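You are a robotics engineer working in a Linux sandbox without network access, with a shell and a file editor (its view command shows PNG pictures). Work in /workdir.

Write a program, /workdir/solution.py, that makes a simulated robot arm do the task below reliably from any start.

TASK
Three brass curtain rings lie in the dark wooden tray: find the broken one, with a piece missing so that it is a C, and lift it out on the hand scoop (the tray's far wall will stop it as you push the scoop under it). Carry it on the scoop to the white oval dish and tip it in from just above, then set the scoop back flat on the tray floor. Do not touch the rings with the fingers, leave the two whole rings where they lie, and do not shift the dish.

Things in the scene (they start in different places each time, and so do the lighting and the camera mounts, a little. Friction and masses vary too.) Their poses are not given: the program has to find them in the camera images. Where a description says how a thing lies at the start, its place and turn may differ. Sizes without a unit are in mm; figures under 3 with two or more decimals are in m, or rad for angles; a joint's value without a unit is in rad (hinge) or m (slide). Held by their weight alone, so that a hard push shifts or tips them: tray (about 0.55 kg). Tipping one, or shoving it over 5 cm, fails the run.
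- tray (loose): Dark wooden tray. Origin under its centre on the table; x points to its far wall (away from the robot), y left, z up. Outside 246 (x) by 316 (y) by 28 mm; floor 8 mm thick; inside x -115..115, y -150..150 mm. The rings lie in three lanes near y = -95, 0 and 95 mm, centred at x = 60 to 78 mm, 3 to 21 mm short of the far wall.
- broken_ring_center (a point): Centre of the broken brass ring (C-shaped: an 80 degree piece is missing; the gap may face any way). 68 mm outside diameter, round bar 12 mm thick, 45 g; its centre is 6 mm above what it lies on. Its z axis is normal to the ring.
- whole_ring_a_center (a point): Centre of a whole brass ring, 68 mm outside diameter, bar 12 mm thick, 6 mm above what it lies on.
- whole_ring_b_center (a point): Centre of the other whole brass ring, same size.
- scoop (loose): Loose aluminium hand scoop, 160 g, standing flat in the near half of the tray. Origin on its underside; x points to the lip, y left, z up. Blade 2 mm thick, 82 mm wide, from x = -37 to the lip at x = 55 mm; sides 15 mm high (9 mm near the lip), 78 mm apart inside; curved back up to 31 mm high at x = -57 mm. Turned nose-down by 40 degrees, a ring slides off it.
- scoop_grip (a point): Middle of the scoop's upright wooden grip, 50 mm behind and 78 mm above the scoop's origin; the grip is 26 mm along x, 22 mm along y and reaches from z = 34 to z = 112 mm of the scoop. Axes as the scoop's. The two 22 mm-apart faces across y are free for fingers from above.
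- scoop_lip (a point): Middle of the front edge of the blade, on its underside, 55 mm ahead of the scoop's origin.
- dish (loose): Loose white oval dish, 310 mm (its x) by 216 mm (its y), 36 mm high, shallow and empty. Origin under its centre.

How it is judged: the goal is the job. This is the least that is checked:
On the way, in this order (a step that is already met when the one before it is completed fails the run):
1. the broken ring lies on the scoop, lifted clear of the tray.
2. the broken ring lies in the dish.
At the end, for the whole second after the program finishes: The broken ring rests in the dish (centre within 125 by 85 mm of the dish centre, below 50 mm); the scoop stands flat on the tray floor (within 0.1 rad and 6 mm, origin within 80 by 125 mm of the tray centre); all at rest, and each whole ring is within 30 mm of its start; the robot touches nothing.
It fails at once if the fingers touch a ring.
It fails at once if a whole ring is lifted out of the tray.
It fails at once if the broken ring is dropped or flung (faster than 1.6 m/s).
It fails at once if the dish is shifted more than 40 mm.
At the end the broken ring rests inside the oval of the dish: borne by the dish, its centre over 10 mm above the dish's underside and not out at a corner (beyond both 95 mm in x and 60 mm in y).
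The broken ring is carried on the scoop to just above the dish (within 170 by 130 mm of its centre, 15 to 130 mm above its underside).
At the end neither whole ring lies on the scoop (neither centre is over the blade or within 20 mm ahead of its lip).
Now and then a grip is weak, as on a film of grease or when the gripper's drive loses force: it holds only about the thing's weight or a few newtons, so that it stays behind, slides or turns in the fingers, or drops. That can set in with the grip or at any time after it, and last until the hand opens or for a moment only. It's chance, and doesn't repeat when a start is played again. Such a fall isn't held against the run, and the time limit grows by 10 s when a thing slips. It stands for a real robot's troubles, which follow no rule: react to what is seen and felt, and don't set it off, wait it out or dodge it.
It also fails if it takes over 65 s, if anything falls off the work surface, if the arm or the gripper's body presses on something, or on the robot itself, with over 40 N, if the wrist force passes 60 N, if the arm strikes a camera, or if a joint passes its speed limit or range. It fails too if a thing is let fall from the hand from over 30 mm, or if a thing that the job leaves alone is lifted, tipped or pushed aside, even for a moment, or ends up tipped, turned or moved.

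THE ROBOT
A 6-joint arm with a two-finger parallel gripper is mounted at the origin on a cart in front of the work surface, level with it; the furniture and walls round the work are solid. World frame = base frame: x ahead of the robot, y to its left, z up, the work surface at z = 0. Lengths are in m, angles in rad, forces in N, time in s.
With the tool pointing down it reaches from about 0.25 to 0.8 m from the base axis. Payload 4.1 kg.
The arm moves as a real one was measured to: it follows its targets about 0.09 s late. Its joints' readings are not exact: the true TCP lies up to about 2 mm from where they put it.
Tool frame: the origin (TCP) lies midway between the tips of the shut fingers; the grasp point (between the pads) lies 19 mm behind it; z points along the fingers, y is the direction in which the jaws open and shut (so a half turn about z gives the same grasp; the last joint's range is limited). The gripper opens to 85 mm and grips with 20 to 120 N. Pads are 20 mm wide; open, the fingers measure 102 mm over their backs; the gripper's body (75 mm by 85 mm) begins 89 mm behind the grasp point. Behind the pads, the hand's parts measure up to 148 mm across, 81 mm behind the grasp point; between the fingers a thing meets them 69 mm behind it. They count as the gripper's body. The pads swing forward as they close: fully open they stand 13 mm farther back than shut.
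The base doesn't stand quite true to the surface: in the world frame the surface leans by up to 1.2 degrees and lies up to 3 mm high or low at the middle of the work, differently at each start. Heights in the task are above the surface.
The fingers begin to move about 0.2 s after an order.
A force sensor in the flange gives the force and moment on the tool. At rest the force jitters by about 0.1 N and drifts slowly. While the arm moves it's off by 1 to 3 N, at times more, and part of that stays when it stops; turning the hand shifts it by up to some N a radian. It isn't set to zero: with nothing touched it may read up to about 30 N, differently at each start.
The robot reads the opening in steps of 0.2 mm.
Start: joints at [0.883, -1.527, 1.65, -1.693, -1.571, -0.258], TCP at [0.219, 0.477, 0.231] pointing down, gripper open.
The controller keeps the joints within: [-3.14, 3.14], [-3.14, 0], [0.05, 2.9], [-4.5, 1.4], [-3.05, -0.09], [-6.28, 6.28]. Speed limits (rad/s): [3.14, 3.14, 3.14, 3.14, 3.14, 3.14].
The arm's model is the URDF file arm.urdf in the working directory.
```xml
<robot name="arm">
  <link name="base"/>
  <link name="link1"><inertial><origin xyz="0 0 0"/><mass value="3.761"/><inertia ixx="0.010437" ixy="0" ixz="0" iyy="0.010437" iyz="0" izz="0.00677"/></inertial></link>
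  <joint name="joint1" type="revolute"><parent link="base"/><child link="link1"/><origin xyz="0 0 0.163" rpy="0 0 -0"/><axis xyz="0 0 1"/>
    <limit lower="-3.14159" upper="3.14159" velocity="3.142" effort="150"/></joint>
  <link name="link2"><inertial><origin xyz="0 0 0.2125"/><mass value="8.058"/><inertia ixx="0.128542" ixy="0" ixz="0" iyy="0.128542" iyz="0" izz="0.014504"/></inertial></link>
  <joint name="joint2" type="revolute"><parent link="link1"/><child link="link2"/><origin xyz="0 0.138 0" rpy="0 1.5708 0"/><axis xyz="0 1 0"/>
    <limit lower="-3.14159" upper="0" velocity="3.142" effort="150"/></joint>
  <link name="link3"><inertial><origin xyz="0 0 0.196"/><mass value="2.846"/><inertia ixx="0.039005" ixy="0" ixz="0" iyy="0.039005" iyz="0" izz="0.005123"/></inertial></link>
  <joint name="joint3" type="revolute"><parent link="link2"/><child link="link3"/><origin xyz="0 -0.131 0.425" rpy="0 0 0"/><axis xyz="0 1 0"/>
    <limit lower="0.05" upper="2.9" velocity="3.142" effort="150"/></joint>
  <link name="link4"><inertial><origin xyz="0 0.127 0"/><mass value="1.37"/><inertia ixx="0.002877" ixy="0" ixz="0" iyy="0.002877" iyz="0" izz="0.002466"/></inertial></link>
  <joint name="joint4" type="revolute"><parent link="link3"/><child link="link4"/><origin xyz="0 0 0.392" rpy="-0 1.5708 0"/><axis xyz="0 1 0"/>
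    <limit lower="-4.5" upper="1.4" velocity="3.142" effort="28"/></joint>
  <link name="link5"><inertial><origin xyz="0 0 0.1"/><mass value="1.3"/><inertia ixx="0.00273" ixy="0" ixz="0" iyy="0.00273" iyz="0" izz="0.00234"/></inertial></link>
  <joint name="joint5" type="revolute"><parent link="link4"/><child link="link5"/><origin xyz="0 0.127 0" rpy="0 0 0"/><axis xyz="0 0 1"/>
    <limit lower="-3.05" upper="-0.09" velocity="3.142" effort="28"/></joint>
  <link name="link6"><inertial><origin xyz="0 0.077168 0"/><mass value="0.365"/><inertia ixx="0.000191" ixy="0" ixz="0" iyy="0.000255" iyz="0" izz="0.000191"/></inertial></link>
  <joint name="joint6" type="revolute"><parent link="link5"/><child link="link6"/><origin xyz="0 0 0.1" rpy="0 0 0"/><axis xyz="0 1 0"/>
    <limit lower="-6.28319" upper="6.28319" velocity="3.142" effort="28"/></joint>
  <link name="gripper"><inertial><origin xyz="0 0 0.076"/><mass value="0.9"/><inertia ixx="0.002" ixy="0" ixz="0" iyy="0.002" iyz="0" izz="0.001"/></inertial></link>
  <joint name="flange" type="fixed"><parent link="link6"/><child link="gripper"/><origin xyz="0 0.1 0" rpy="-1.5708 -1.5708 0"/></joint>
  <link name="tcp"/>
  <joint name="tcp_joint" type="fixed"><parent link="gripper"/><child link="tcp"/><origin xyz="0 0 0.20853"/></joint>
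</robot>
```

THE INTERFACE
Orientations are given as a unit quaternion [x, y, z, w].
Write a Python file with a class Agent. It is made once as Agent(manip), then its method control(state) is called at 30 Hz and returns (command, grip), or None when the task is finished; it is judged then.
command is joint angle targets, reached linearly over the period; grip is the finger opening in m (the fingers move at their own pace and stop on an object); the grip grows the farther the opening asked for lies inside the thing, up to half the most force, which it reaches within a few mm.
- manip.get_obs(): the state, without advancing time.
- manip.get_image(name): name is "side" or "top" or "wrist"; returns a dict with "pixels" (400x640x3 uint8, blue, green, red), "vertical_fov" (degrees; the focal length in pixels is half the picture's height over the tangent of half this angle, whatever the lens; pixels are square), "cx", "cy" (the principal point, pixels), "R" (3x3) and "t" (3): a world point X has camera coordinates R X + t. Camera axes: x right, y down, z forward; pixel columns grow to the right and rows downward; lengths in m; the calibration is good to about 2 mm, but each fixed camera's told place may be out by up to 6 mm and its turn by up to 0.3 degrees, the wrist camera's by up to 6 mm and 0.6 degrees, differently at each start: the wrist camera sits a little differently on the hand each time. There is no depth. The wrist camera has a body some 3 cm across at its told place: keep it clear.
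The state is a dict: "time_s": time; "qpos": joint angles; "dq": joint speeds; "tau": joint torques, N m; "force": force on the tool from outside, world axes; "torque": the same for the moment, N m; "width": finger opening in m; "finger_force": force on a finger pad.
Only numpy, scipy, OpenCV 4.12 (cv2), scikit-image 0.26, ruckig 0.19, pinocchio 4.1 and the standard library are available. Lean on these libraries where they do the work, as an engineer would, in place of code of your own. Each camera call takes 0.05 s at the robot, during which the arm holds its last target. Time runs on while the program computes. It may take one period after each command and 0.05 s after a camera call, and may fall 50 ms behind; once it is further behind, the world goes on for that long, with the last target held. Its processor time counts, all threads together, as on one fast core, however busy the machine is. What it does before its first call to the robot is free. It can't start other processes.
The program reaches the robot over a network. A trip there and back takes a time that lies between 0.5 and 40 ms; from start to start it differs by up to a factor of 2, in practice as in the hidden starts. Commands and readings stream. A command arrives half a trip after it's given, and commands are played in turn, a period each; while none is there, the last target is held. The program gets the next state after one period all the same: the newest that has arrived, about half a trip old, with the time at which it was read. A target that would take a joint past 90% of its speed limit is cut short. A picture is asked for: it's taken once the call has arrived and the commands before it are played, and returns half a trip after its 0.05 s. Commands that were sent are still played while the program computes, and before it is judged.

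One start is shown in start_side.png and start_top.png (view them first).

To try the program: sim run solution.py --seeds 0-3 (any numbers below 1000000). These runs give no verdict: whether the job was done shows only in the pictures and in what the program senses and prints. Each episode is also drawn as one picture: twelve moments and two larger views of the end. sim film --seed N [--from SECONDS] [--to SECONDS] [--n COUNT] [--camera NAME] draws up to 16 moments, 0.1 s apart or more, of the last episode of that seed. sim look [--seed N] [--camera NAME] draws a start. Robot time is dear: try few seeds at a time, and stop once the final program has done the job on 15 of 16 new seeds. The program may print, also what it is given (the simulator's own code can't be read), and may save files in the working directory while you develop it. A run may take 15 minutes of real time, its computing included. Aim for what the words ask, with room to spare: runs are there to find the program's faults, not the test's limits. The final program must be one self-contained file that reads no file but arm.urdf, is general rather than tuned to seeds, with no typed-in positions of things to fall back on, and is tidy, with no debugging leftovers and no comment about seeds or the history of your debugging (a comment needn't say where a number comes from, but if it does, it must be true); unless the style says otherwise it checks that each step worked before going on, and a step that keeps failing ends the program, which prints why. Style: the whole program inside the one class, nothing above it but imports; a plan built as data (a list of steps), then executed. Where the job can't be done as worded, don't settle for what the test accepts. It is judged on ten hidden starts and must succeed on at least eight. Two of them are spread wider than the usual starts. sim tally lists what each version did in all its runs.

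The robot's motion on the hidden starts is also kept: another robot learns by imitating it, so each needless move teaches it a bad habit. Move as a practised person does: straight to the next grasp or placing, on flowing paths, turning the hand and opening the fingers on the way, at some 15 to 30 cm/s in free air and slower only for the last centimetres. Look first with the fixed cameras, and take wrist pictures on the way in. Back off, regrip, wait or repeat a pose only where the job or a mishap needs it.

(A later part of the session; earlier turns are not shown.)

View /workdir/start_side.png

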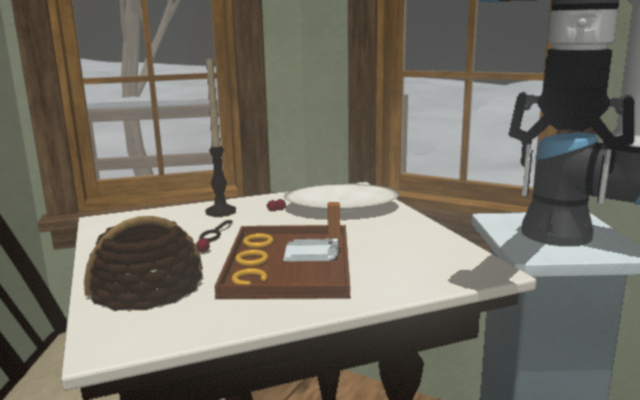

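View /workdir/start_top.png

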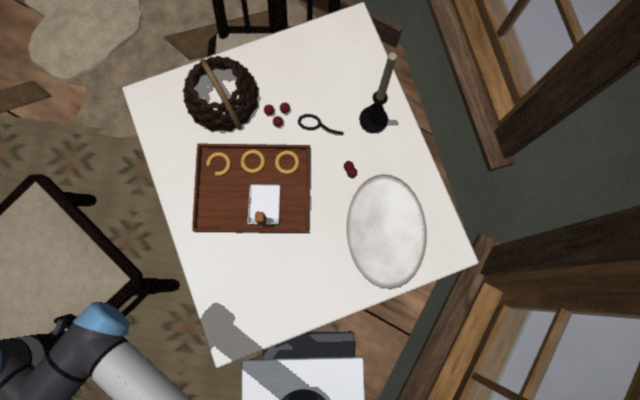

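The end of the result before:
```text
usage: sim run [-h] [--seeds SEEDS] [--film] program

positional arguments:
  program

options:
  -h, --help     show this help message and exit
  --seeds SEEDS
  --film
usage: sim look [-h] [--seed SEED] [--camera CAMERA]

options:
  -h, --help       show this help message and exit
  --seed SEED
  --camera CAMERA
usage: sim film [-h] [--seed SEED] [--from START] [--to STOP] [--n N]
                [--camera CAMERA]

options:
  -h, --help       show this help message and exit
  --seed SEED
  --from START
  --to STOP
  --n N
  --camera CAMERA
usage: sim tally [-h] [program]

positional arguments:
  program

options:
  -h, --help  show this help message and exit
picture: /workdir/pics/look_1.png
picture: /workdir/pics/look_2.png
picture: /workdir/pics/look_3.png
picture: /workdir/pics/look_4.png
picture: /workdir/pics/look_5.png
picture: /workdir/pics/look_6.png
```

```bash
cd /workdir; python -c "
import cv2,numpy as np
ims=[cv2.imread(f'pics/look_{i}.png') for i in range(1,7)]
print(ims[0].shape)
"
```

View /workdir/pics/look_1.png

```text
(400, 640, 3)
```

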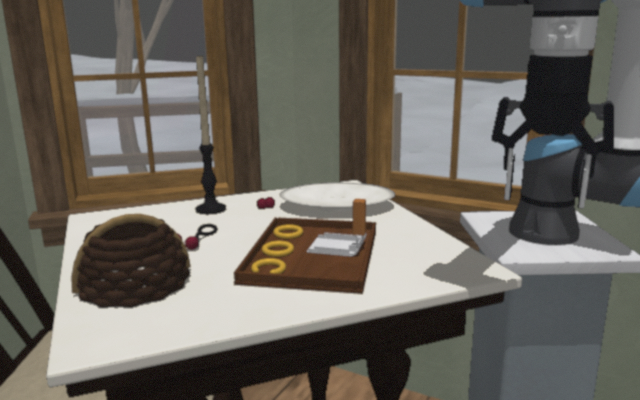

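```bash
cd /workdir; mkdir -p dev; for s in 0 1 2 3 4 5 6 7 8 9 10 11; do sim look --seed $s --camera top; done >/dev/null; ls pics; python -c "
import cv2,numpy as np
ims=[cv2.imread(f'pics/look_{i}.png')[0:380,100:520] for i in range(7,19)]
cv2.imwrite('dev/m.png',np.vstack([np.hstack(ims[i*4:i*4+4]) for i in range(3)]))
"
cat > dev/probe.py <<'E'
import numpy as np, pickle, time, os
class Agent:
    def __init__(s, manip):
        s.m=manip
    def control(s, st):
        d={n:s.m.get_image(n) for n in ('top','side','wrist')}
        d['st']=st
        k=len([f for f in os.listdir('dev') if f.startswith('p_')])
        pickle.dump(d,open(f'dev/p_{k}.pkl','wb'))
        for n in ('top','side','wrist'):
            print(n,{k:v for k,v in d[n].items() if k!='pixels'})
        print(st)
        return None
E
sim run dev/probe.py --seeds 0-1
```

View /workdir/dev/m.png

```text
look_1.png
look_10.png
look_11.png
look_12.png
look_13.png
look_14.png
look_15.png
look_16.png
look_17.png
look_18.png
look_2.png
look_3.png
look_4.png
look_5.png
look_6.png
look_7.png
look_8.png
look_9.png
seed 0: ran (1.47 s)
  peaks (forces smoothed over 0.04 s; joint_speed as a share of its limit): {'wrist_N': 0.02, 'joint_speed': 0.0}
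  printed:
    top {'vertical_fov': 42.888913242136475, 'cx': 323.0038968289481, 'cy': 199.14960689553993, 'R': array([[ 0.00260628, -0.99995737, -0.00885781],
           [-0.98639589, -0.0011148 , -0.16438343],
           [ 0.16436654,  0.00916574, -0.98635675]]), 't': array([-0.0420186 ,  0.55628357,  1.30581276])}
    side {'vertical_fov': 39.39781460242418, 'cx': 311.82686020374763, 'cy': 192.17317232792843, 'R': array([[-0.99989523,  0.0077027 , -0.01225527],
           [ 0.01402048,  0.30489849, -0.95228165],
           [-0.00359853, -0.95235371, -0.30497454]]), 't': array([0.53382453, 0.09146694, 1.294322  ])}
    wrist {'vertical_fov': 70.36420715265147, 'cx': 323.81171220563584, 'cy': 199.96360446691392, 'R': array([[ 0.90908265, -0.41661257,  0.00164322],
           [-0.4009457 , -0.8738111 ,  0.27513034],
           [-0.11318689, -0.25077506, -0.96140553]]), 't': array([0.01094939, 0.46943796, 0.57035433])}
    {'time_s': 0.0, 'qpos': array([ 0.8829  , -1.527096,  1.649604, -1.6932  , -1.5708  , -0.258108]), 'dq': array([ 9.29671757e-04, -3.76274990e-04, -1.67071088e-03, -1.12564560e-03,
           -1.31142083e-03, -7.37348371e-06]), 'tau': array([-5.11818662e-02, -2.52412529e+01, -2.29213089e+01, -2.50732588e+00,
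           -1.69121647e-02,  3.46187577e-03]), 'force': array([  4.02921172,   7.26570012, -12.13952694]), 'torque': array([ 0.17208956, -0.22689616, -0.07769804]), 'finger_force': 0.0, 'width': 0.085463}
seed 1: ran (1.46 s)
  peaks (forces smoothed over 0.04 s; joint_speed as a share of its limit): {'wrist_N': 0.02, 'joint_speed': 0.0}
  printed:
    top {'vertical_fov': 42.888913242136475, 'cx': 323.0038968289481, 'cy': 199.14960689553993, 'R': array([[-0.01905204, -0.99980366,  0.00544584],
           [-0.99209853,  0.01822909, -0.1241298 ],
           [ 0.12400615, -0.00776774, -0.99225104]]), 't': array([-0.04789206,  0.52493442,  1.31961443])}
    side {'vertical_fov': 39.39781460242418, 'cx': 311.82686020374763, 'cy': 192.17317232792843, 'R': array([[-0.99969031,  0.02321294,  0.00896934],
           [-0.00125919,  0.31277853, -0.94982525],
           [-0.02485365, -0.94954239, -0.31265244]]), 't': array([0.53002579, 0.09006859, 1.31855087])}
    wrist {'vertical_fov': 70.36420715265147, 'cx': 323.81171220563584, 'cy': 199.96360446691392, 'R': array([[ 0.90908275, -0.41661235,  0.00164323],
           [-0.40094548, -0.87381115,  0.27513051],
           [-0.1131869 , -0.25077525, -0.96140548]]), 't': array([0.01095236, 0.4694383 , 0.57035388])}
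    {'time_s': 0.0, 'qpos': array([ 0.8829  , -1.527096,  1.649604, -1.6932  , -1.5708  , -0.258096]), 'dq': array([-0.0005389 ,  0.00034199, -0.00156584, -0.00018688,  0.00198674,
            0.00145365]), 'tau': array([-4.90422764e-01, -2.44444834e+01, -2.29984220e+01, -2.53917604e+00,
           -1.53093233e-02,  8.24347380e-03]), 'force': array([ 0.94980073, -7.26772855, -3.13954507]), 'torque': array([-0.06721319,  0.0361714 , -0.08901821]), 'finger_force': 0.0, 'width': 0.085463}
2 run
```

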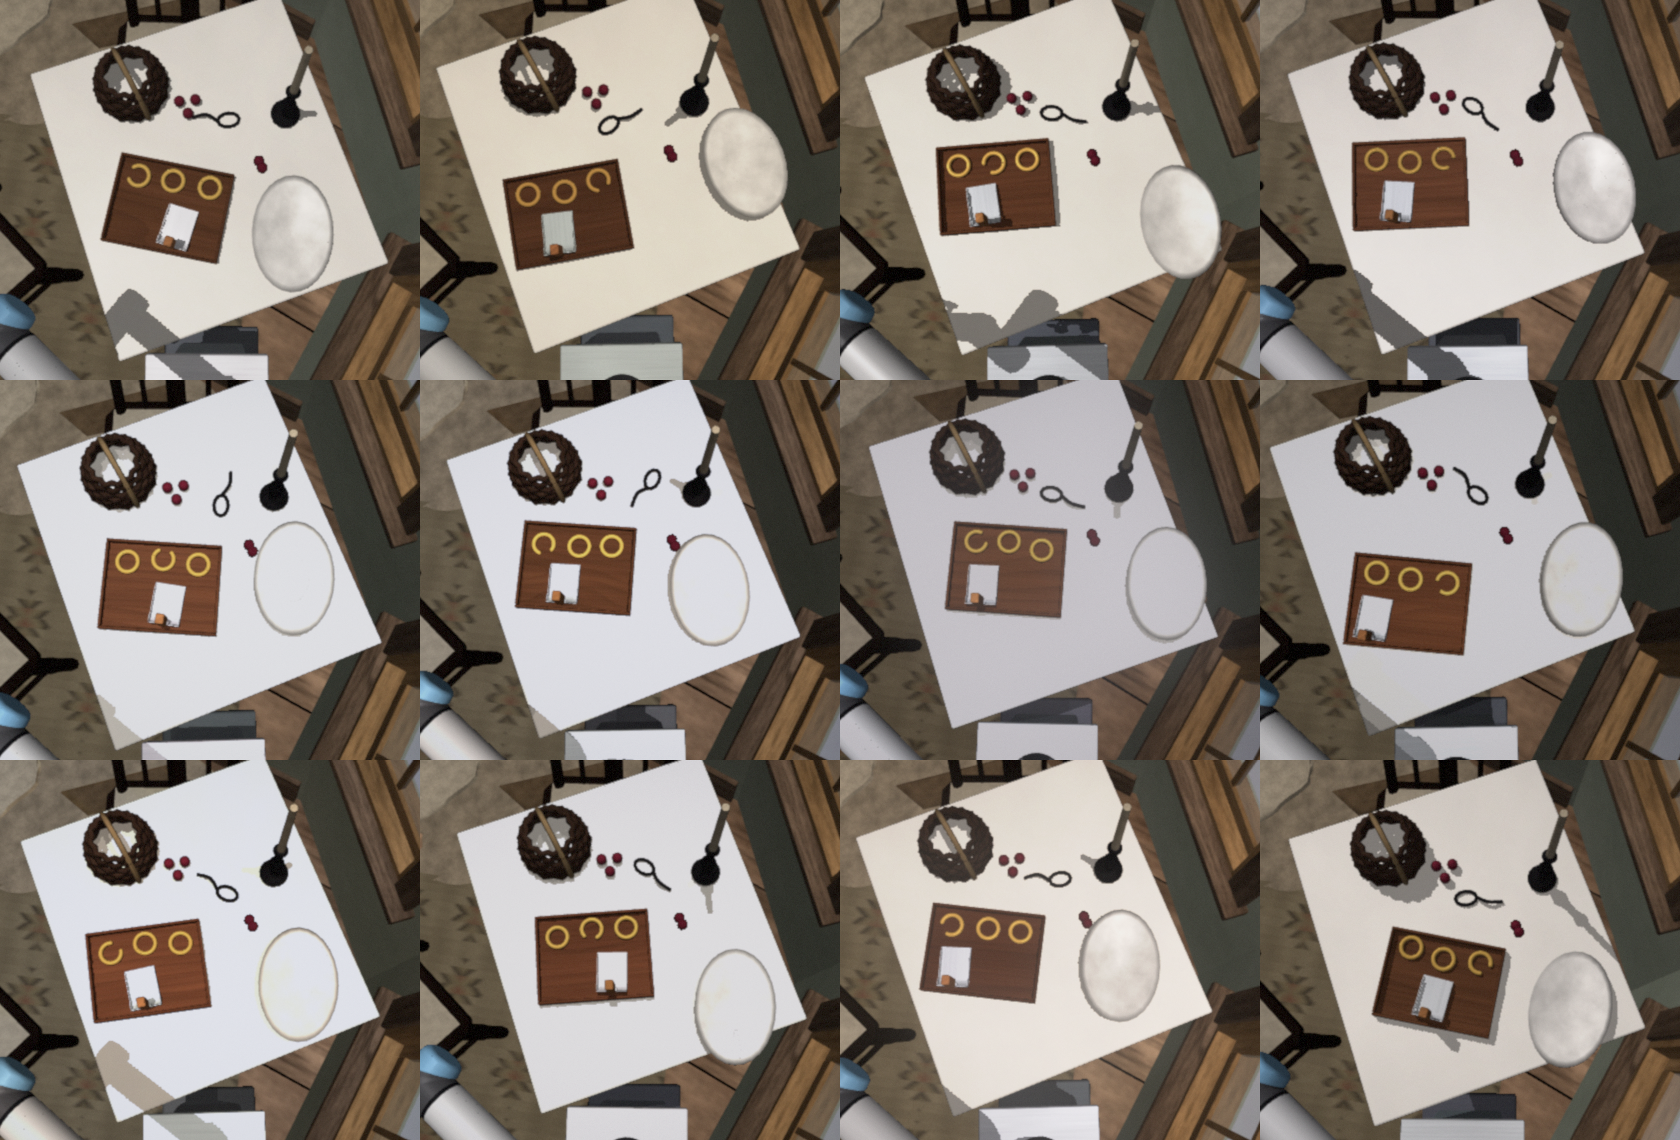

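```bash
cd /workdir; cat > dev/a.py <<'E'
import pickle,cv2,numpy as np,pinocchio as pin
np.set_printoptions(precision=4,suppress=True)
m=pin.buildModelFromUrdf('arm.urdf');d=m.createData()
p=pickle.load(open('dev/p_0.pkl','rb'))
pin.framesForwardKinematics(m,d,p['st']['qpos']);T=d.oMf[m.getFrameId('tcp')]
print(T)
for n in('top','side','wrist'):
    c=p[n];print(n,-c['R'].T@c['t'])
c=p['wrist'];print(T.rotation.T@(-c['R'].T@c['t']-T.translation));print(T.rotation.T@c['R'].T)
def ortho(c,z,x0,x1,y0,y1,s):
    f=200/np.tan(np.radians(c['vertical_fov'])/2)
    X,Y=np.meshgrid(np.arange(x1,x0,-s),np.arange(y1,y0,-s),indexing='ij')
    P=np.stack([X,Y,X*0+z],-1)@c['R'].T+c['t']
    return cv2.remap(c['pixels'],(f*P[...,0]/P[...,2]+c['cx']).astype('f4'),(f*P[...,1]/P[...,2]+c['cy']).astype('f4'),cv2.INTER_CUBIC)
a=ortho(p['top'],0.01,0.2,0.9,-0.6,0.3,0.001)
b=cv2.resize(p['side']['pixels'][170:310,220:420],(700,490),interpolation=cv2.INTER_CUBIC)
w=cv2.resize(p['wrist']['pixels'],(700,438))
r=np.vstack([b,w]);a=np.vstack([a,np.zeros((r.shape[0]-a.shape[0],a.shape[1],3),'u1')])
cv2.imwrite('dev/m.png',np.hstack([a,r]))
E
python dev/a.py
```

View /workdir/dev/m.png

```text
  R =
    0.416686      0.90905 -6.47258e-05
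     0.90905    -0.416686 -9.01396e-05
-0.000108912 -2.12791e-05           -1
  p = 0.218755 0.477237 0.231148

top [ 0.3562 -0.0472  1.3748]
side [0.5627 1.2115 0.493 ]
wrist [0.2428 0.5578 0.4192]
[ 0.0832 -0.0117 -0.188 ]
[[ 0.0001 -0.9614 -0.275 ]
 [ 1.     -0.0004  0.0016]
 [-0.0017 -0.275   0.9614]]
```

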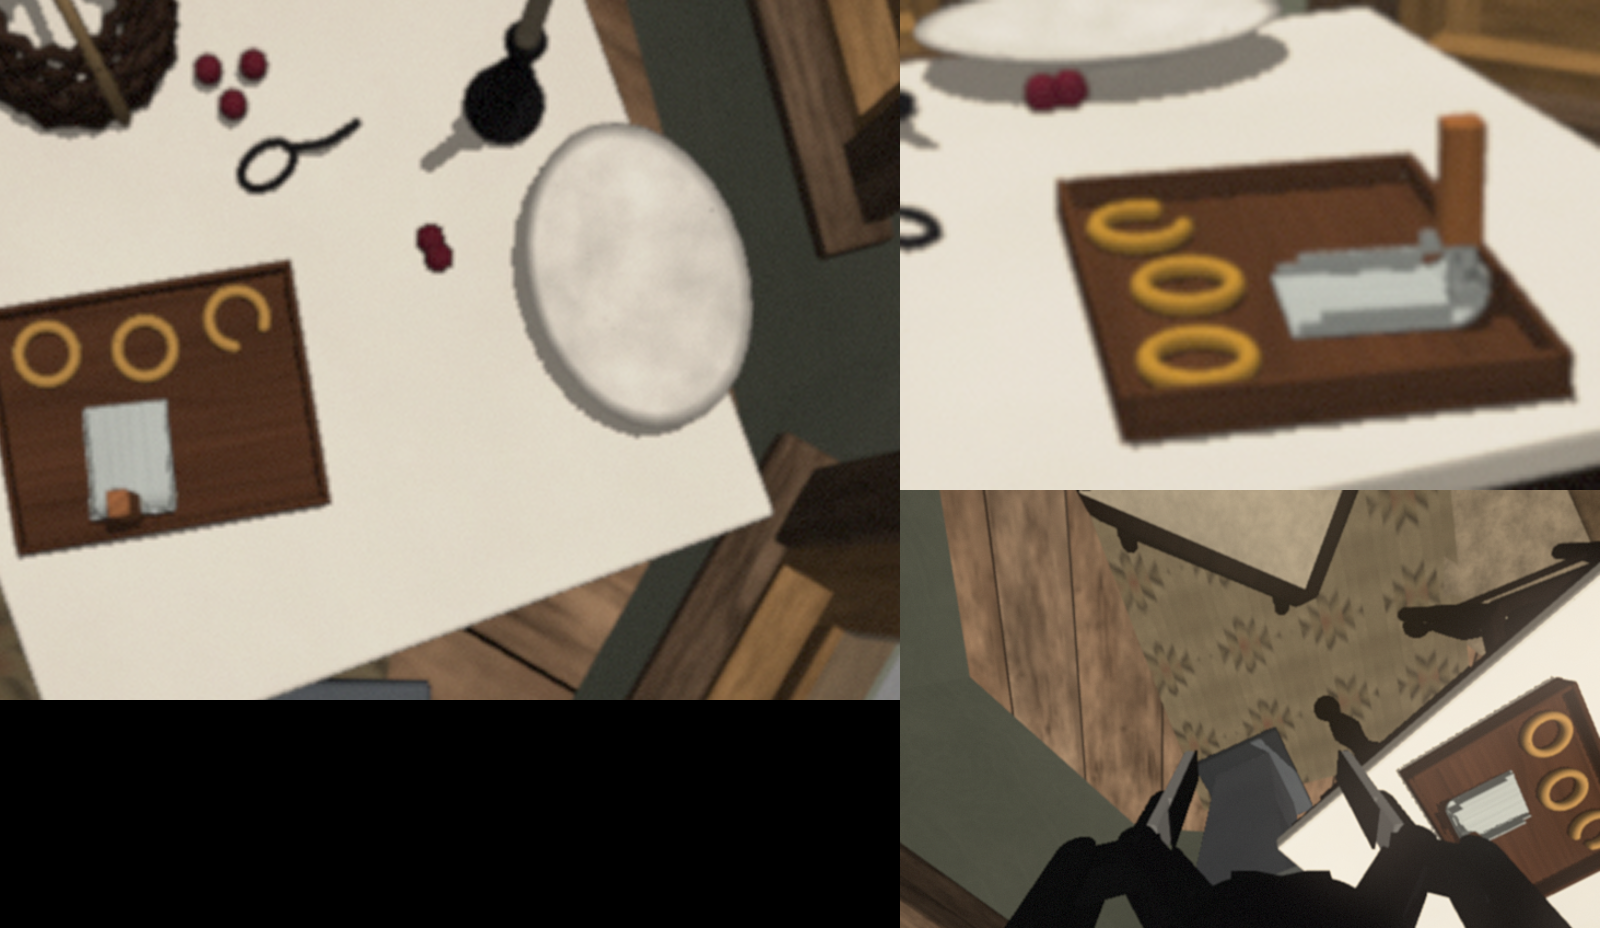

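```bash
cd /workdir; mkdir -p dev/top; time (for s in $(seq 0 59); do f=$(sim look --seed $s --camera top | sed 's/picture: //'); mv $f dev/top/$s.png; done); rm pics/*; python -c "
import cv2,numpy as np
ims=[cv2.resize(cv2.imread(f'dev/top/{i}.png')[0:380,100:540],None,fx=.55,fy=.55,interpolation=cv2.INTER_AREA) for i in range(12,60)]
cv2.imwrite('dev/m.png',np.vstack([np.hstack(ims[i*8:i*8+8]) for i in range(6)]))
"
```

View /workdir/dev/m.png

```text

real	4m30.043s
user	0m3.284s
sys	0m1.043s
```

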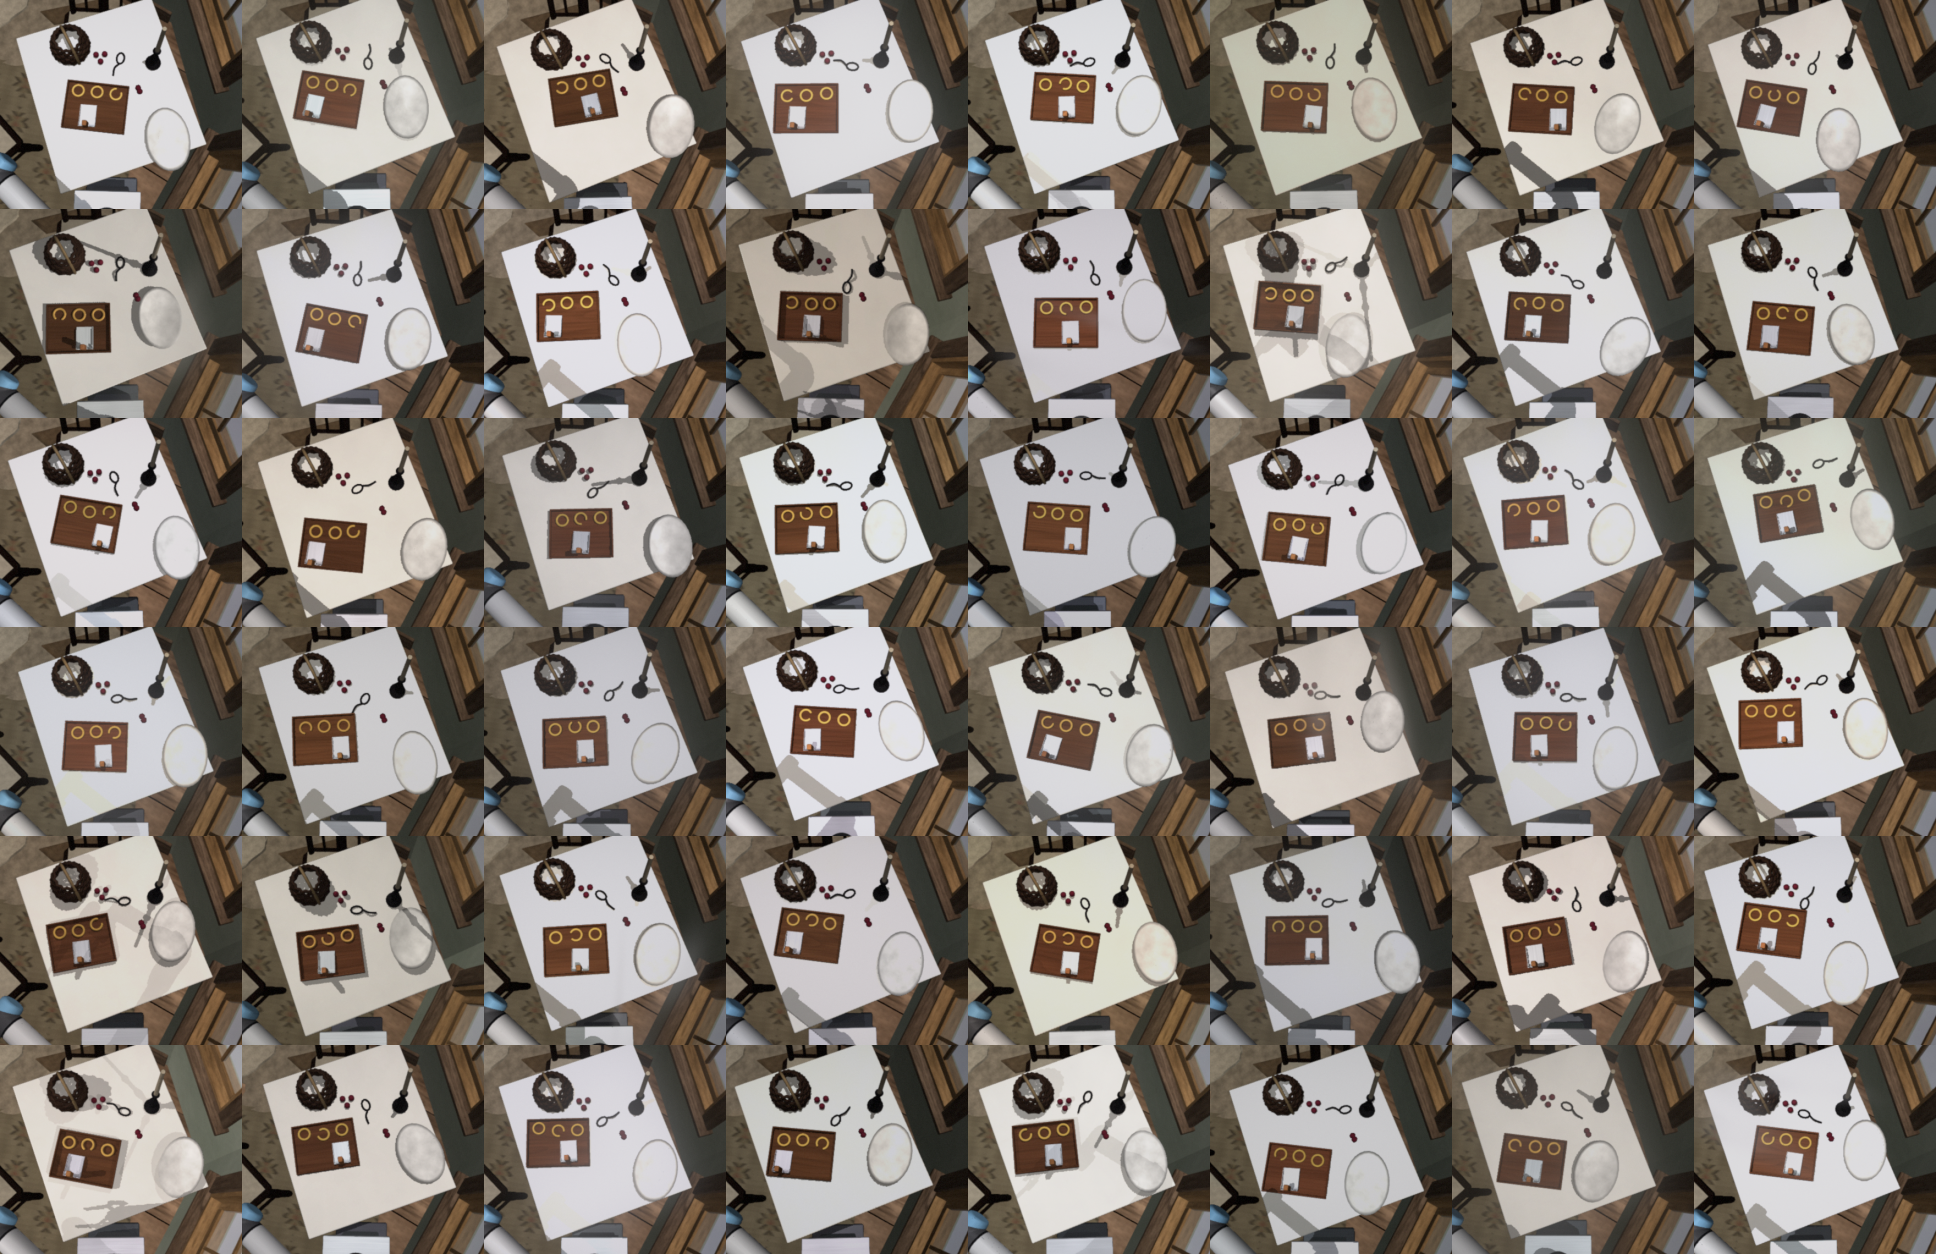

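```bash
cd /workdir; cat > dev/coarse.py <<'E'
import pickle,cv2,numpy as np,time
from scipy.spatial.transform import Rotation as Rot
def project(c,P):
    f=200/np.tan(np.radians(c['vertical_fov'])/2)
    P=P@c['R'].T+c['t']
    return f*P[...,:2]/P[...,2:]+[c['cx'],c['cy']]
def overhead(c,z,centre,half,step):
    n=[int(h/step) for h in half]
    g=np.stack(np.meshgrid(centre[0]+step*np.arange(-n[0],n[0]+1),centre[1]+step*np.arange(-n[1],n[1]+1),[z],indexing='ij'),-1)[:,:,0]
    return cv2.remap(c['pixels'],project(c,g).astype('f4'),None,cv2.INTER_LINEAR).astype('f4'),g
def match(feat,g,shape,size,yaws):
    step=g[1,0,0]-g[0,0,0];n=int(size/step)
    x,y=np.mgrid[-n:n+1,-n:n+1]*step
    best=(-9,)
    for a in yaws:
        t=shape(x*np.cos(a)+y*np.sin(a),y*np.cos(a)-x*np.sin(a)).astype('f4')
        s=cv2.filter2D(feat,-1,t/t[t>0].sum(),borderType=cv2.BORDER_CONSTANT)
        i=np.unravel_index(s.argmax(),s.shape)
        if s[i]>best[0]:best=(s[i],np.array([*g[i][:2],a]))
    return best
def box(x,y,a,b,m): return np.maximum(abs(x)-a,abs(y)-b)<m
def detect(c):
    im,g=overhead(c,0.028,(0.55,-0.1),(0.4,0.65),0.004)
    b,gr,r=cv2.split(im)
    table=np.percentile(gr,80)
    wood=np.clip((r-gr)/(r+gr+1)/0.15,0,1)*(gr<0.7*table)
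    light=np.clip(gr/table,0,1)
    st,tray=match((wood-light).astype('f4'),g,lambda x,y:2.*box(x,y,.123,.158,0)-box(x,y,.123,.158,.016)-box(x,y,.123,.158,-.016),.23,np.radians(np.arange(-45,46,3)))
    im,g=overhead(c,0.034,(0.55,-0.1),(0.4,0.65),0.003)
    gr=np.log(im[...,1]+20)
    gr=cv2.GaussianBlur(gr,(0,0),0.8)
    e=np.clip(np.hypot(cv2.Sobel(gr,-1,1,0),cv2.Sobel(gr,-1,0,1))/0.25,0,1)
    def oval(x,y):
        r=np.hypot(x/.153,y/.106);rim=abs(r-1)<.04;ins=r<.88
        return rim/rim.sum()-ins/ins.sum()
    sd,dish=match(e,g,oval,.165,np.radians(np.arange(-90,90,6)))
    im,g=overhead(c,0.014,tray[:2],(0.22,0.22),0.0015)
    b,gr,r=cv2.split(im)
    d=g[...,:2]-tray[:2];ca,sa=np.cos(tray[2]),np.sin(tray[2])
    inside=box(d[...,0]*ca+d[...,1]*sa,d[...,1]*ca-d[...,0]*sa,.115,.15,0)
    brass=(gr-b);brass=(brass-np.median(brass[inside]))*inside;brass=np.clip(brass/np.percentile(brass[inside],97),0,1).astype('f4')
    rings=[]
    def ann(x,y):
        r=abs(np.hypot(x,y)-.028);return 1.*(r<.005)-.5*((r>.008)&(r<.012))
    f=brass.copy()
    for k in range(3):
        s,p=match(f,g,ann,.042,[0]);f[np.linalg.norm(g[...,:2]-p[:2],axis=-1)<.04]=0
        a=np.radians(np.arange(0,360,5));P=np.c_[p[0]+.028*np.cos(a),p[1]+.028*np.sin(a),a*0+.014]
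        v=cv2.remap(c['pixels'].astype('f4'),project(c,P)[None].astype('f4'),None,cv2.INTER_LINEAR)[0];v=v[:,1]-v[:,0]
        w=np.convolve(np.r_[v[-5:],v,v[:5]],np.ones(11)/11,'valid')/np.median(v)
        rings.append((w.min(),s,np.r_[p[:2],a[w.argmin()]]))
    rings.sort(key=lambda r:r[0])
    metal=(b-np.median(b[inside]))*inside;metal=np.clip(metal/np.percentile(metal[inside],95),0,1).astype('f4')
    def sc(x,y):
        bl=box(x-.01,y,.045,.041,0);return 1.*bl-1.*(box(x-.01,y,.045,.041,.008)&~bl&(x>-.035))
    ss,scoop=match(metal,g,sc,.085,tray[2]+np.radians(np.arange(-30,31,2)))
    return st,tray,sd,dish,rings,ss,scoop
if __name__=='__main__':
  c=pickle.load(open('dev/p_0.pkl','rb'))['top'];out=[]
  for s in range(60):
    c['pixels']=cv2.imread(f'dev/top/{s}.png');t=time.time()
    st,tray,sd,dish,rings,ss,scoop=detect(c)
    print(s,'%.2fs tray %.2f dish %.2f scoop %.2f'%(time.time()-t,st,sd,ss),[(round(float(r[0]),2),round(float(r[1]),2)) for r in rings],tray.round(2),dish.round(2),round(scoop[2]-tray[2],2))
    im=c['pixels'].copy()
    def dr(p,x,y,z,col):
        x=np.array(x);y=np.array(y)
        P=np.c_[p[0]+x*np.cos(p[2])-y*np.sin(p[2]),p[1]+x*np.sin(p[2])+y*np.cos(p[2]),x*0+z]
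        cv2.polylines(im,[(project(c,P)*16).astype('i4')],True,col,1,cv2.LINE_AA,4)
    a=np.linspace(0,6.28,40)
    dr(tray,[.123,.123,-.123,-.123],[.158,-.158,-.158,.158],.028,(0,255,0));dr(dish,.155*np.cos(a),.108*np.sin(a),.034,(0,0,255))
    dr(scoop,[.055,.055,-.057,-.057],[.041,-.041,-.041,.041],.014,(255,0,0));dr(rings[0][2],[0,.04],[0,0],.014,(255,255,0))
    out.append(im[100:320,170:500])
  cv2.imwrite('dev/m.png',cv2.resize(np.vstack([np.hstack(out[i*6:i*6+6]) for i in range(10)]),None,fx=.9,fy=.9,interpolation=cv2.INTER_AREA))
E
python dev/coarse.py
```

View /workdir/dev/m.png

```text
0 0.89s tray 1.63 dish 0.73 scoop 0.89 [(0.29, 0.73), (0.97, 0.88), (0.98, 0.88)] [ 0.51  0.09 -0.21] [ 0.43 -0.24  0.  ] -0.1
1 0.83s tray 1.71 dish 0.77 scoop 0.89 [(0.26, 0.74), (0.98, 0.89), (0.98, 0.88)] [0.49 0.14 0.16] [ 0.62 -0.33  0.31] -0.07
2 0.79s tray 1.46 dish 0.75 scoop 0.83 [(0.27, 0.71), (0.91, 0.86), (0.93, 0.85)] [0.56 0.12 0.05] [ 0.46 -0.36  0.1 ] 0.07
3 0.82s tray 1.48 dish 0.73 scoop 0.86 [(0.3, 0.73), (0.97, 0.87), (0.97, 0.87)] [0.57 0.14 0.  ] [ 0.55 -0.36  0.21] -0.1
4 0.81s tray 1.54 dish 0.89 scoop 0.90 [(0.28, 0.73), (0.95, 0.87), (0.99, 0.88)] [ 0.51  0.11 -0.1 ] [ 0.52 -0.24 -0.1 ] -0.07
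5 0.84s tray 1.28 dish 0.85 scoop 0.87 [(0.24, 0.71), (0.96, 0.85), (0.98, 0.86)] [ 0.56  0.12 -0.1 ] [ 0.49 -0.23  0.1 ] 0.0
6 0.85s tray 1.21 dish 0.88 scoop 0.87 [(0.24, 0.7), (0.96, 0.84), (0.96, 0.84)] [ 0.55  0.09 -0.1 ] [ 0.51 -0.33 -0.1 ] 0.0
7 0.78s tray 1.66 dish 0.89 scoop 0.90 [(0.28, 0.73), (0.98, 0.88), (0.99, 0.88)] [ 0.47  0.14 -0.1 ] [ 0.52 -0.32 -0.1 ] -0.1
8 0.79s tray 1.49 dish 0.87 scoop 0.87 [(0.27, 0.71), (0.97, 0.86), (0.98, 0.86)] [0.5  0.14 0.1 ] [ 0.45 -0.25  0.  ] 0.07
9 0.79s tray 1.40 dish 0.86 scoop 0.87 [(0.25, 0.7), (0.97, 0.85), (0.98, 0.84)] [0.53 0.08 0.05] [ 0.4  -0.29 -0.1 ] -0.07
10 0.79s tray 1.25 dish 0.70 scoop 0.87 [(0.2, 0.72), (0.95, 0.85), (0.97, 0.86)] [ 0.55  0.16 -0.16] [ 0.5  -0.21 -0.1 ] 0.07
11 0.65s tray 1.47 dish 0.73 scoop 0.87 [(0.29, 0.74), (0.97, 0.88), (0.97, 0.87)] [ 0.47  0.06 -0.21] [ 0.39 -0.28 -0.21] -0.07
12 0.78s tray 1.30 dish 0.85 scoop 0.88 [(0.27, 0.71), (0.93, 0.84), (0.94, 0.84)] [ 0.54  0.08 -0.16] [ 0.38 -0.27  0.1 ] 0.03
13 0.78s tray 1.42 dish 0.75 scoop 0.88 [(0.28, 0.73), (0.96, 0.86), (0.96, 0.88)] [ 0.58  0.12 -0.16] [ 0.53 -0.26  0.  ] -0.1
14 0.77s tray 1.57 dish 0.79 scoop 0.84 [(0.29, 0.73), (0.96, 0.87), (0.97, 0.86)] [0.59 0.06 0.16] [ 0.44 -0.37 -0.21] 0.07
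15 0.75s tray 1.48 dish 0.92 scoop 0.87 [(0.21, 0.71), (0.96, 0.87), (0.97, 0.87)] [0.54 0.15 0.  ] [ 0.52 -0.36 -0.1 ] -0.07
16 0.72s tray 1.33 dish 0.89 scoop 0.87 [(0.28, 0.71), (0.98, 0.85), (0.99, 0.85)] [ 0.59  0.08 -0.05] [ 0.54 -0.29 -0.31] 0.07
17 0.77s tray 1.49 dish 0.76 scoop 0.90 [(0.28, 0.72), (0.98, 0.88), (0.99, 0.86)] [ 0.54  0.12 -0.05] [ 0.53 -0.26  0.21] -0.07
18 0.77s tray 1.29 dish 0.70 scoop 0.86 [(0.27, 0.7), (0.96, 0.85), (0.97, 0.86)] [ 0.53  0.1  -0.05] [ 0.45 -0.26 -0.42] 0.0
19 0.76s tray 1.15 dish 0.72 scoop 0.88 [(0.2, 0.71), (0.96, 0.86), (0.98, 0.84)] [ 0.54  0.16 -0.16] [ 0.38 -0.16  0.  ] -0.14
20 0.79s tray 1.51 dish 0.52 scoop 0.84 [(0.3, 0.75), (0.94, 0.88), (0.95, 0.88)] [0.48 0.16 0.  ] [ 0.53 -0.24  0.1 ] 0.0
21 0.77s tray 1.13 dish 0.79 scoop 0.89 [(0.19, 0.71), (0.97, 0.84), (0.98, 0.86)] [ 0.46  0.1  -0.21] [ 0.42 -0.26 -0.21] -0.03
22 0.81s tray 1.41 dish 0.87 scoop 0.86 [(0.26, 0.71), (0.96, 0.85), (0.96, 0.85)] [0.54 0.13 0.  ] [ 0.4  -0.21  0.1 ] -0.07
23 0.88s tray 1.40 dish 0.70 scoop 0.80 [(0.2, 0.71), (0.98, 0.87), (0.98, 0.87)] [ 0.54  0.13 -0.05] [ 0.45 -0.33 -0.1 ] -0.03
24 0.85s tray 1.58 dish 0.90 scoop 0.90 [(0.18, 0.71), (0.93, 0.87), (0.98, 0.86)] [0.51 0.06 0.  ] [ 0.57 -0.32  0.  ] 0.0
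25 0.80s tray 1.17 dish 0.62 scoop 0.83 [(0.26, 0.72), (0.97, 0.86), (0.98, 0.84)] [ 0.59  0.16 -0.1 ] [ 0.4  -0.13 -0.31] -0.03
26 0.79s tray 1.31 dish 0.79 scoop 0.84 [(0.21, 0.72), (0.96, 0.86), (0.97, 0.86)] [ 0.54  0.12 -0.05] [ 0.39 -0.3  -0.63] -0.03
27 0.83s tray 1.40 dish 0.75 scoop 0.89 [(0.29, 0.72), (0.97, 0.87), (0.98, 0.87)] [ 0.48  0.12 -0.1 ] [ 0.45 -0.22  0.31] 0.0
28 0.80s tray 1.56 dish 0.87 scoop 0.89 [(0.29, 0.73), (0.97, 0.87), (0.98, 0.87)] [ 0.55  0.12 -0.21] [ 0.43 -0.32  0.1 ] 0.0
29 0.78s tray 1.46 dish 0.74 scoop 0.89 [(0.27, 0.74), (0.97, 0.88), (0.98, 0.88)] [ 0.44  0.1  -0.1 ] [ 0.42 -0.34 -0.21] -0.07
30 0.80s tray 1.45 dish 0.71 scoop 0.86 [(0.25, 0.71), (0.96, 0.86), (0.96, 0.86)] [0.5  0.07 0.  ] [ 0.43 -0.36  0.1 ] -0.07
31 0.81s tray 1.49 dish 0.84 scoop 0.88 [(0.28, 0.7), (0.95, 0.85), (0.97, 0.84)] [0.53 0.15 0.  ] [ 0.5  -0.23  0.  ] -0.07
32 0.81s tray 1.45 dish 0.90 scoop 0.89 [(0.3, 0.72), (0.97, 0.86), (0.98, 0.86)] [ 0.53  0.11 -0.1 ] [ 0.43 -0.35 -0.42] 0.03
33 0.85s tray 1.37 dish 0.84 scoop 0.89 [(0.29, 0.72), (0.96, 0.85), (0.99, 0.85)] [ 0.47  0.12 -0.1 ] [ 0.45 -0.3  -0.31] -0.1
34 0.91s tray 1.28 dish 0.87 scoop 0.88 [(0.17, 0.71), (0.98, 0.87), (0.98, 0.86)] [0.56 0.14 0.05] [ 0.49 -0.23 -0.31] -0.1
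35 0.80s tray 1.16 dish 0.78 scoop 0.84 [(0.23, 0.72), (0.94, 0.85), (0.97, 0.85)] [0.6  0.08 0.16] [ 0.56 -0.33  0.21] 0.03
36 0.74s tray 1.38 dish 0.88 scoop 0.88 [(0.25, 0.7), (0.98, 0.85), (0.98, 0.86)] [ 0.48  0.08 -0.05] [ 0.43 -0.35 -0.1 ] 0.07
37 0.68s tray 1.48 dish 0.86 scoop 0.88 [(0.35, 0.7), (0.98, 0.85), (0.99, 0.86)] [0.52 0.14 0.05] [ 0.4 -0.3  0.1] 0.0
38 0.83s tray 1.46 dish 0.87 scoop 0.88 [(0.21, 0.71), (0.98, 0.86), (0.99, 0.86)] [0.5 0.1 0. ] [ 0.44 -0.28 -0.42] 0.03
39 0.83s tray 1.41 dish 0.88 scoop 0.86 [(0.23, 0.72), (0.96, 0.86), (0.98, 0.88)] [ 0.55  0.06 -0.1 ] [ 0.55 -0.31  0.31] 0.07
40 0.76s tray 1.40 dish 0.81 scoop 0.88 [(0.24, 0.71), (0.97, 0.86), (0.97, 0.87)] [ 0.51  0.07 -0.21] [ 0.43 -0.33 -0.42] -0.1
41 0.78s tray 1.24 dish 0.74 scoop 0.87 [(0.24, 0.53), (0.92, 0.87), (0.98, 0.91)] [0.51 0.1  0.1 ] [ 0.6 -0.3 -0.1] 0.0
42 0.84s tray 1.22 dish 0.86 scoop 0.87 [(0.18, 0.7), (0.95, 0.84), (0.96, 0.85)] [0.53 0.09 0.  ] [ 0.42 -0.25 -0.1 ] 0.03
43 0.81s tray 1.54 dish 0.86 scoop 0.87 [(0.32, 0.72), (0.96, 0.86), (0.98, 0.86)] [0.59 0.17 0.  ] [ 0.56 -0.3   0.1 ] 0.0
44 0.78s tray 1.42 dish 0.68 scoop 0.85 [(0.27, 0.7), (0.9, 0.9), (0.97, 0.86)] [0.54 0.14 0.16] [ 0.6  -0.3  -0.21] -0.07
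45 0.87s tray 1.41 dish 0.54 scoop 0.86 [(0.27, 0.72), (0.96, 0.88), (0.97, 0.87)] [0.49 0.11 0.1 ] [ 0.56 -0.28 -0.1 ] -0.1
46 0.85s tray 1.60 dish 0.89 scoop 0.87 [(0.28, 0.73), (0.98, 0.88), (0.98, 0.88)] [0.51 0.09 0.05] [ 0.48 -0.31 -0.21] -0.07
47 0.82s tray 1.59 dish 0.85 scoop 0.85 [(0.3, 0.73), (0.98, 0.86), (0.99, 0.88)] [ 0.58  0.13 -0.16] [ 0.44 -0.3  -0.21] 0.0
48 0.92s tray 1.35 dish 0.76 scoop 0.90 [(0.29, 0.7), (0.95, 0.84), (0.97, 0.86)] [ 0.49  0.07 -0.21] [ 0.48 -0.36  0.1 ] 0.1
49 0.85s tray 1.38 dish 0.80 scoop 0.86 [(0.21, 0.71), (0.96, 0.86), (0.97, 0.86)] [0.55 0.12 0.  ] [ 0.44 -0.36  0.1 ] -0.03
50 0.81s tray 1.52 dish 0.72 scoop 0.86 [(0.28, 0.72), (0.94, 0.85), (0.96, 0.85)] [0.53 0.12 0.16] [ 0.44 -0.3  -0.21] -0.03
51 0.83s tray 1.63 dish 0.90 scoop 0.83 [(0.28, 0.73), (0.96, 0.88), (0.98, 0.87)] [ 0.61  0.16 -0.16] [ 0.39 -0.19 -0.21] 0.0
52 0.91s tray 1.44 dish 0.58 scoop 0.83 [(0.3, 0.74), (0.95, 0.87), (0.97, 0.88)] [ 0.51  0.12 -0.21] [ 0.45 -0.32 -0.52] 0.0
53 0.83s tray 1.44 dish 0.74 scoop 0.86 [(0.29, 0.71), (0.93, 0.85), (0.97, 0.85)] [0.57 0.14 0.16] [ 0.53 -0.33  0.42] -0.07
54 0.59s tray 1.17 dish 0.83 scoop 0.85 [(0.21, 0.71), (0.97, 0.85), (0.97, 0.82)] [0.59 0.18 0.  ] [ 0.45 -0.29 -0.21] 0.03
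55 0.67s tray 1.64 dish 0.79 scoop 0.87 [(0.27, 0.73), (0.98, 0.88), (0.98, 0.88)] [ 0.53  0.17 -0.1 ] [ 0.53 -0.26 -0.21] -0.07
56 0.67s tray 1.39 dish 0.66 scoop 0.86 [(0.27, 0.73), (0.95, 0.86), (0.98, 0.87)] [0.57 0.16 0.1 ] [ 0.48 -0.31  0.  ] -0.07
57 0.78s tray 1.40 dish 0.85 scoop 0.87 [(0.29, 0.71), (0.97, 0.86), (0.98, 0.87)] [ 0.45  0.12 -0.16] [ 0.39 -0.21 -0.1 ] 0.03
58 0.69s tray 1.26 dish 0.69 scoop 0.87 [(0.26, 0.72), (0.95, 0.87), (0.97, 0.88)] [ 0.5   0.15 -0.16] [ 0.44 -0.16 -0.31] 0.0
59 0.70s tray 1.31 dish 0.86 scoop 0.88 [(0.22, 0.64), (0.94, 0.86), (0.98, 0.88)] [ 0.54  0.1  -0.16] [ 0.54 -0.29 -0.1 ] -0.03
```

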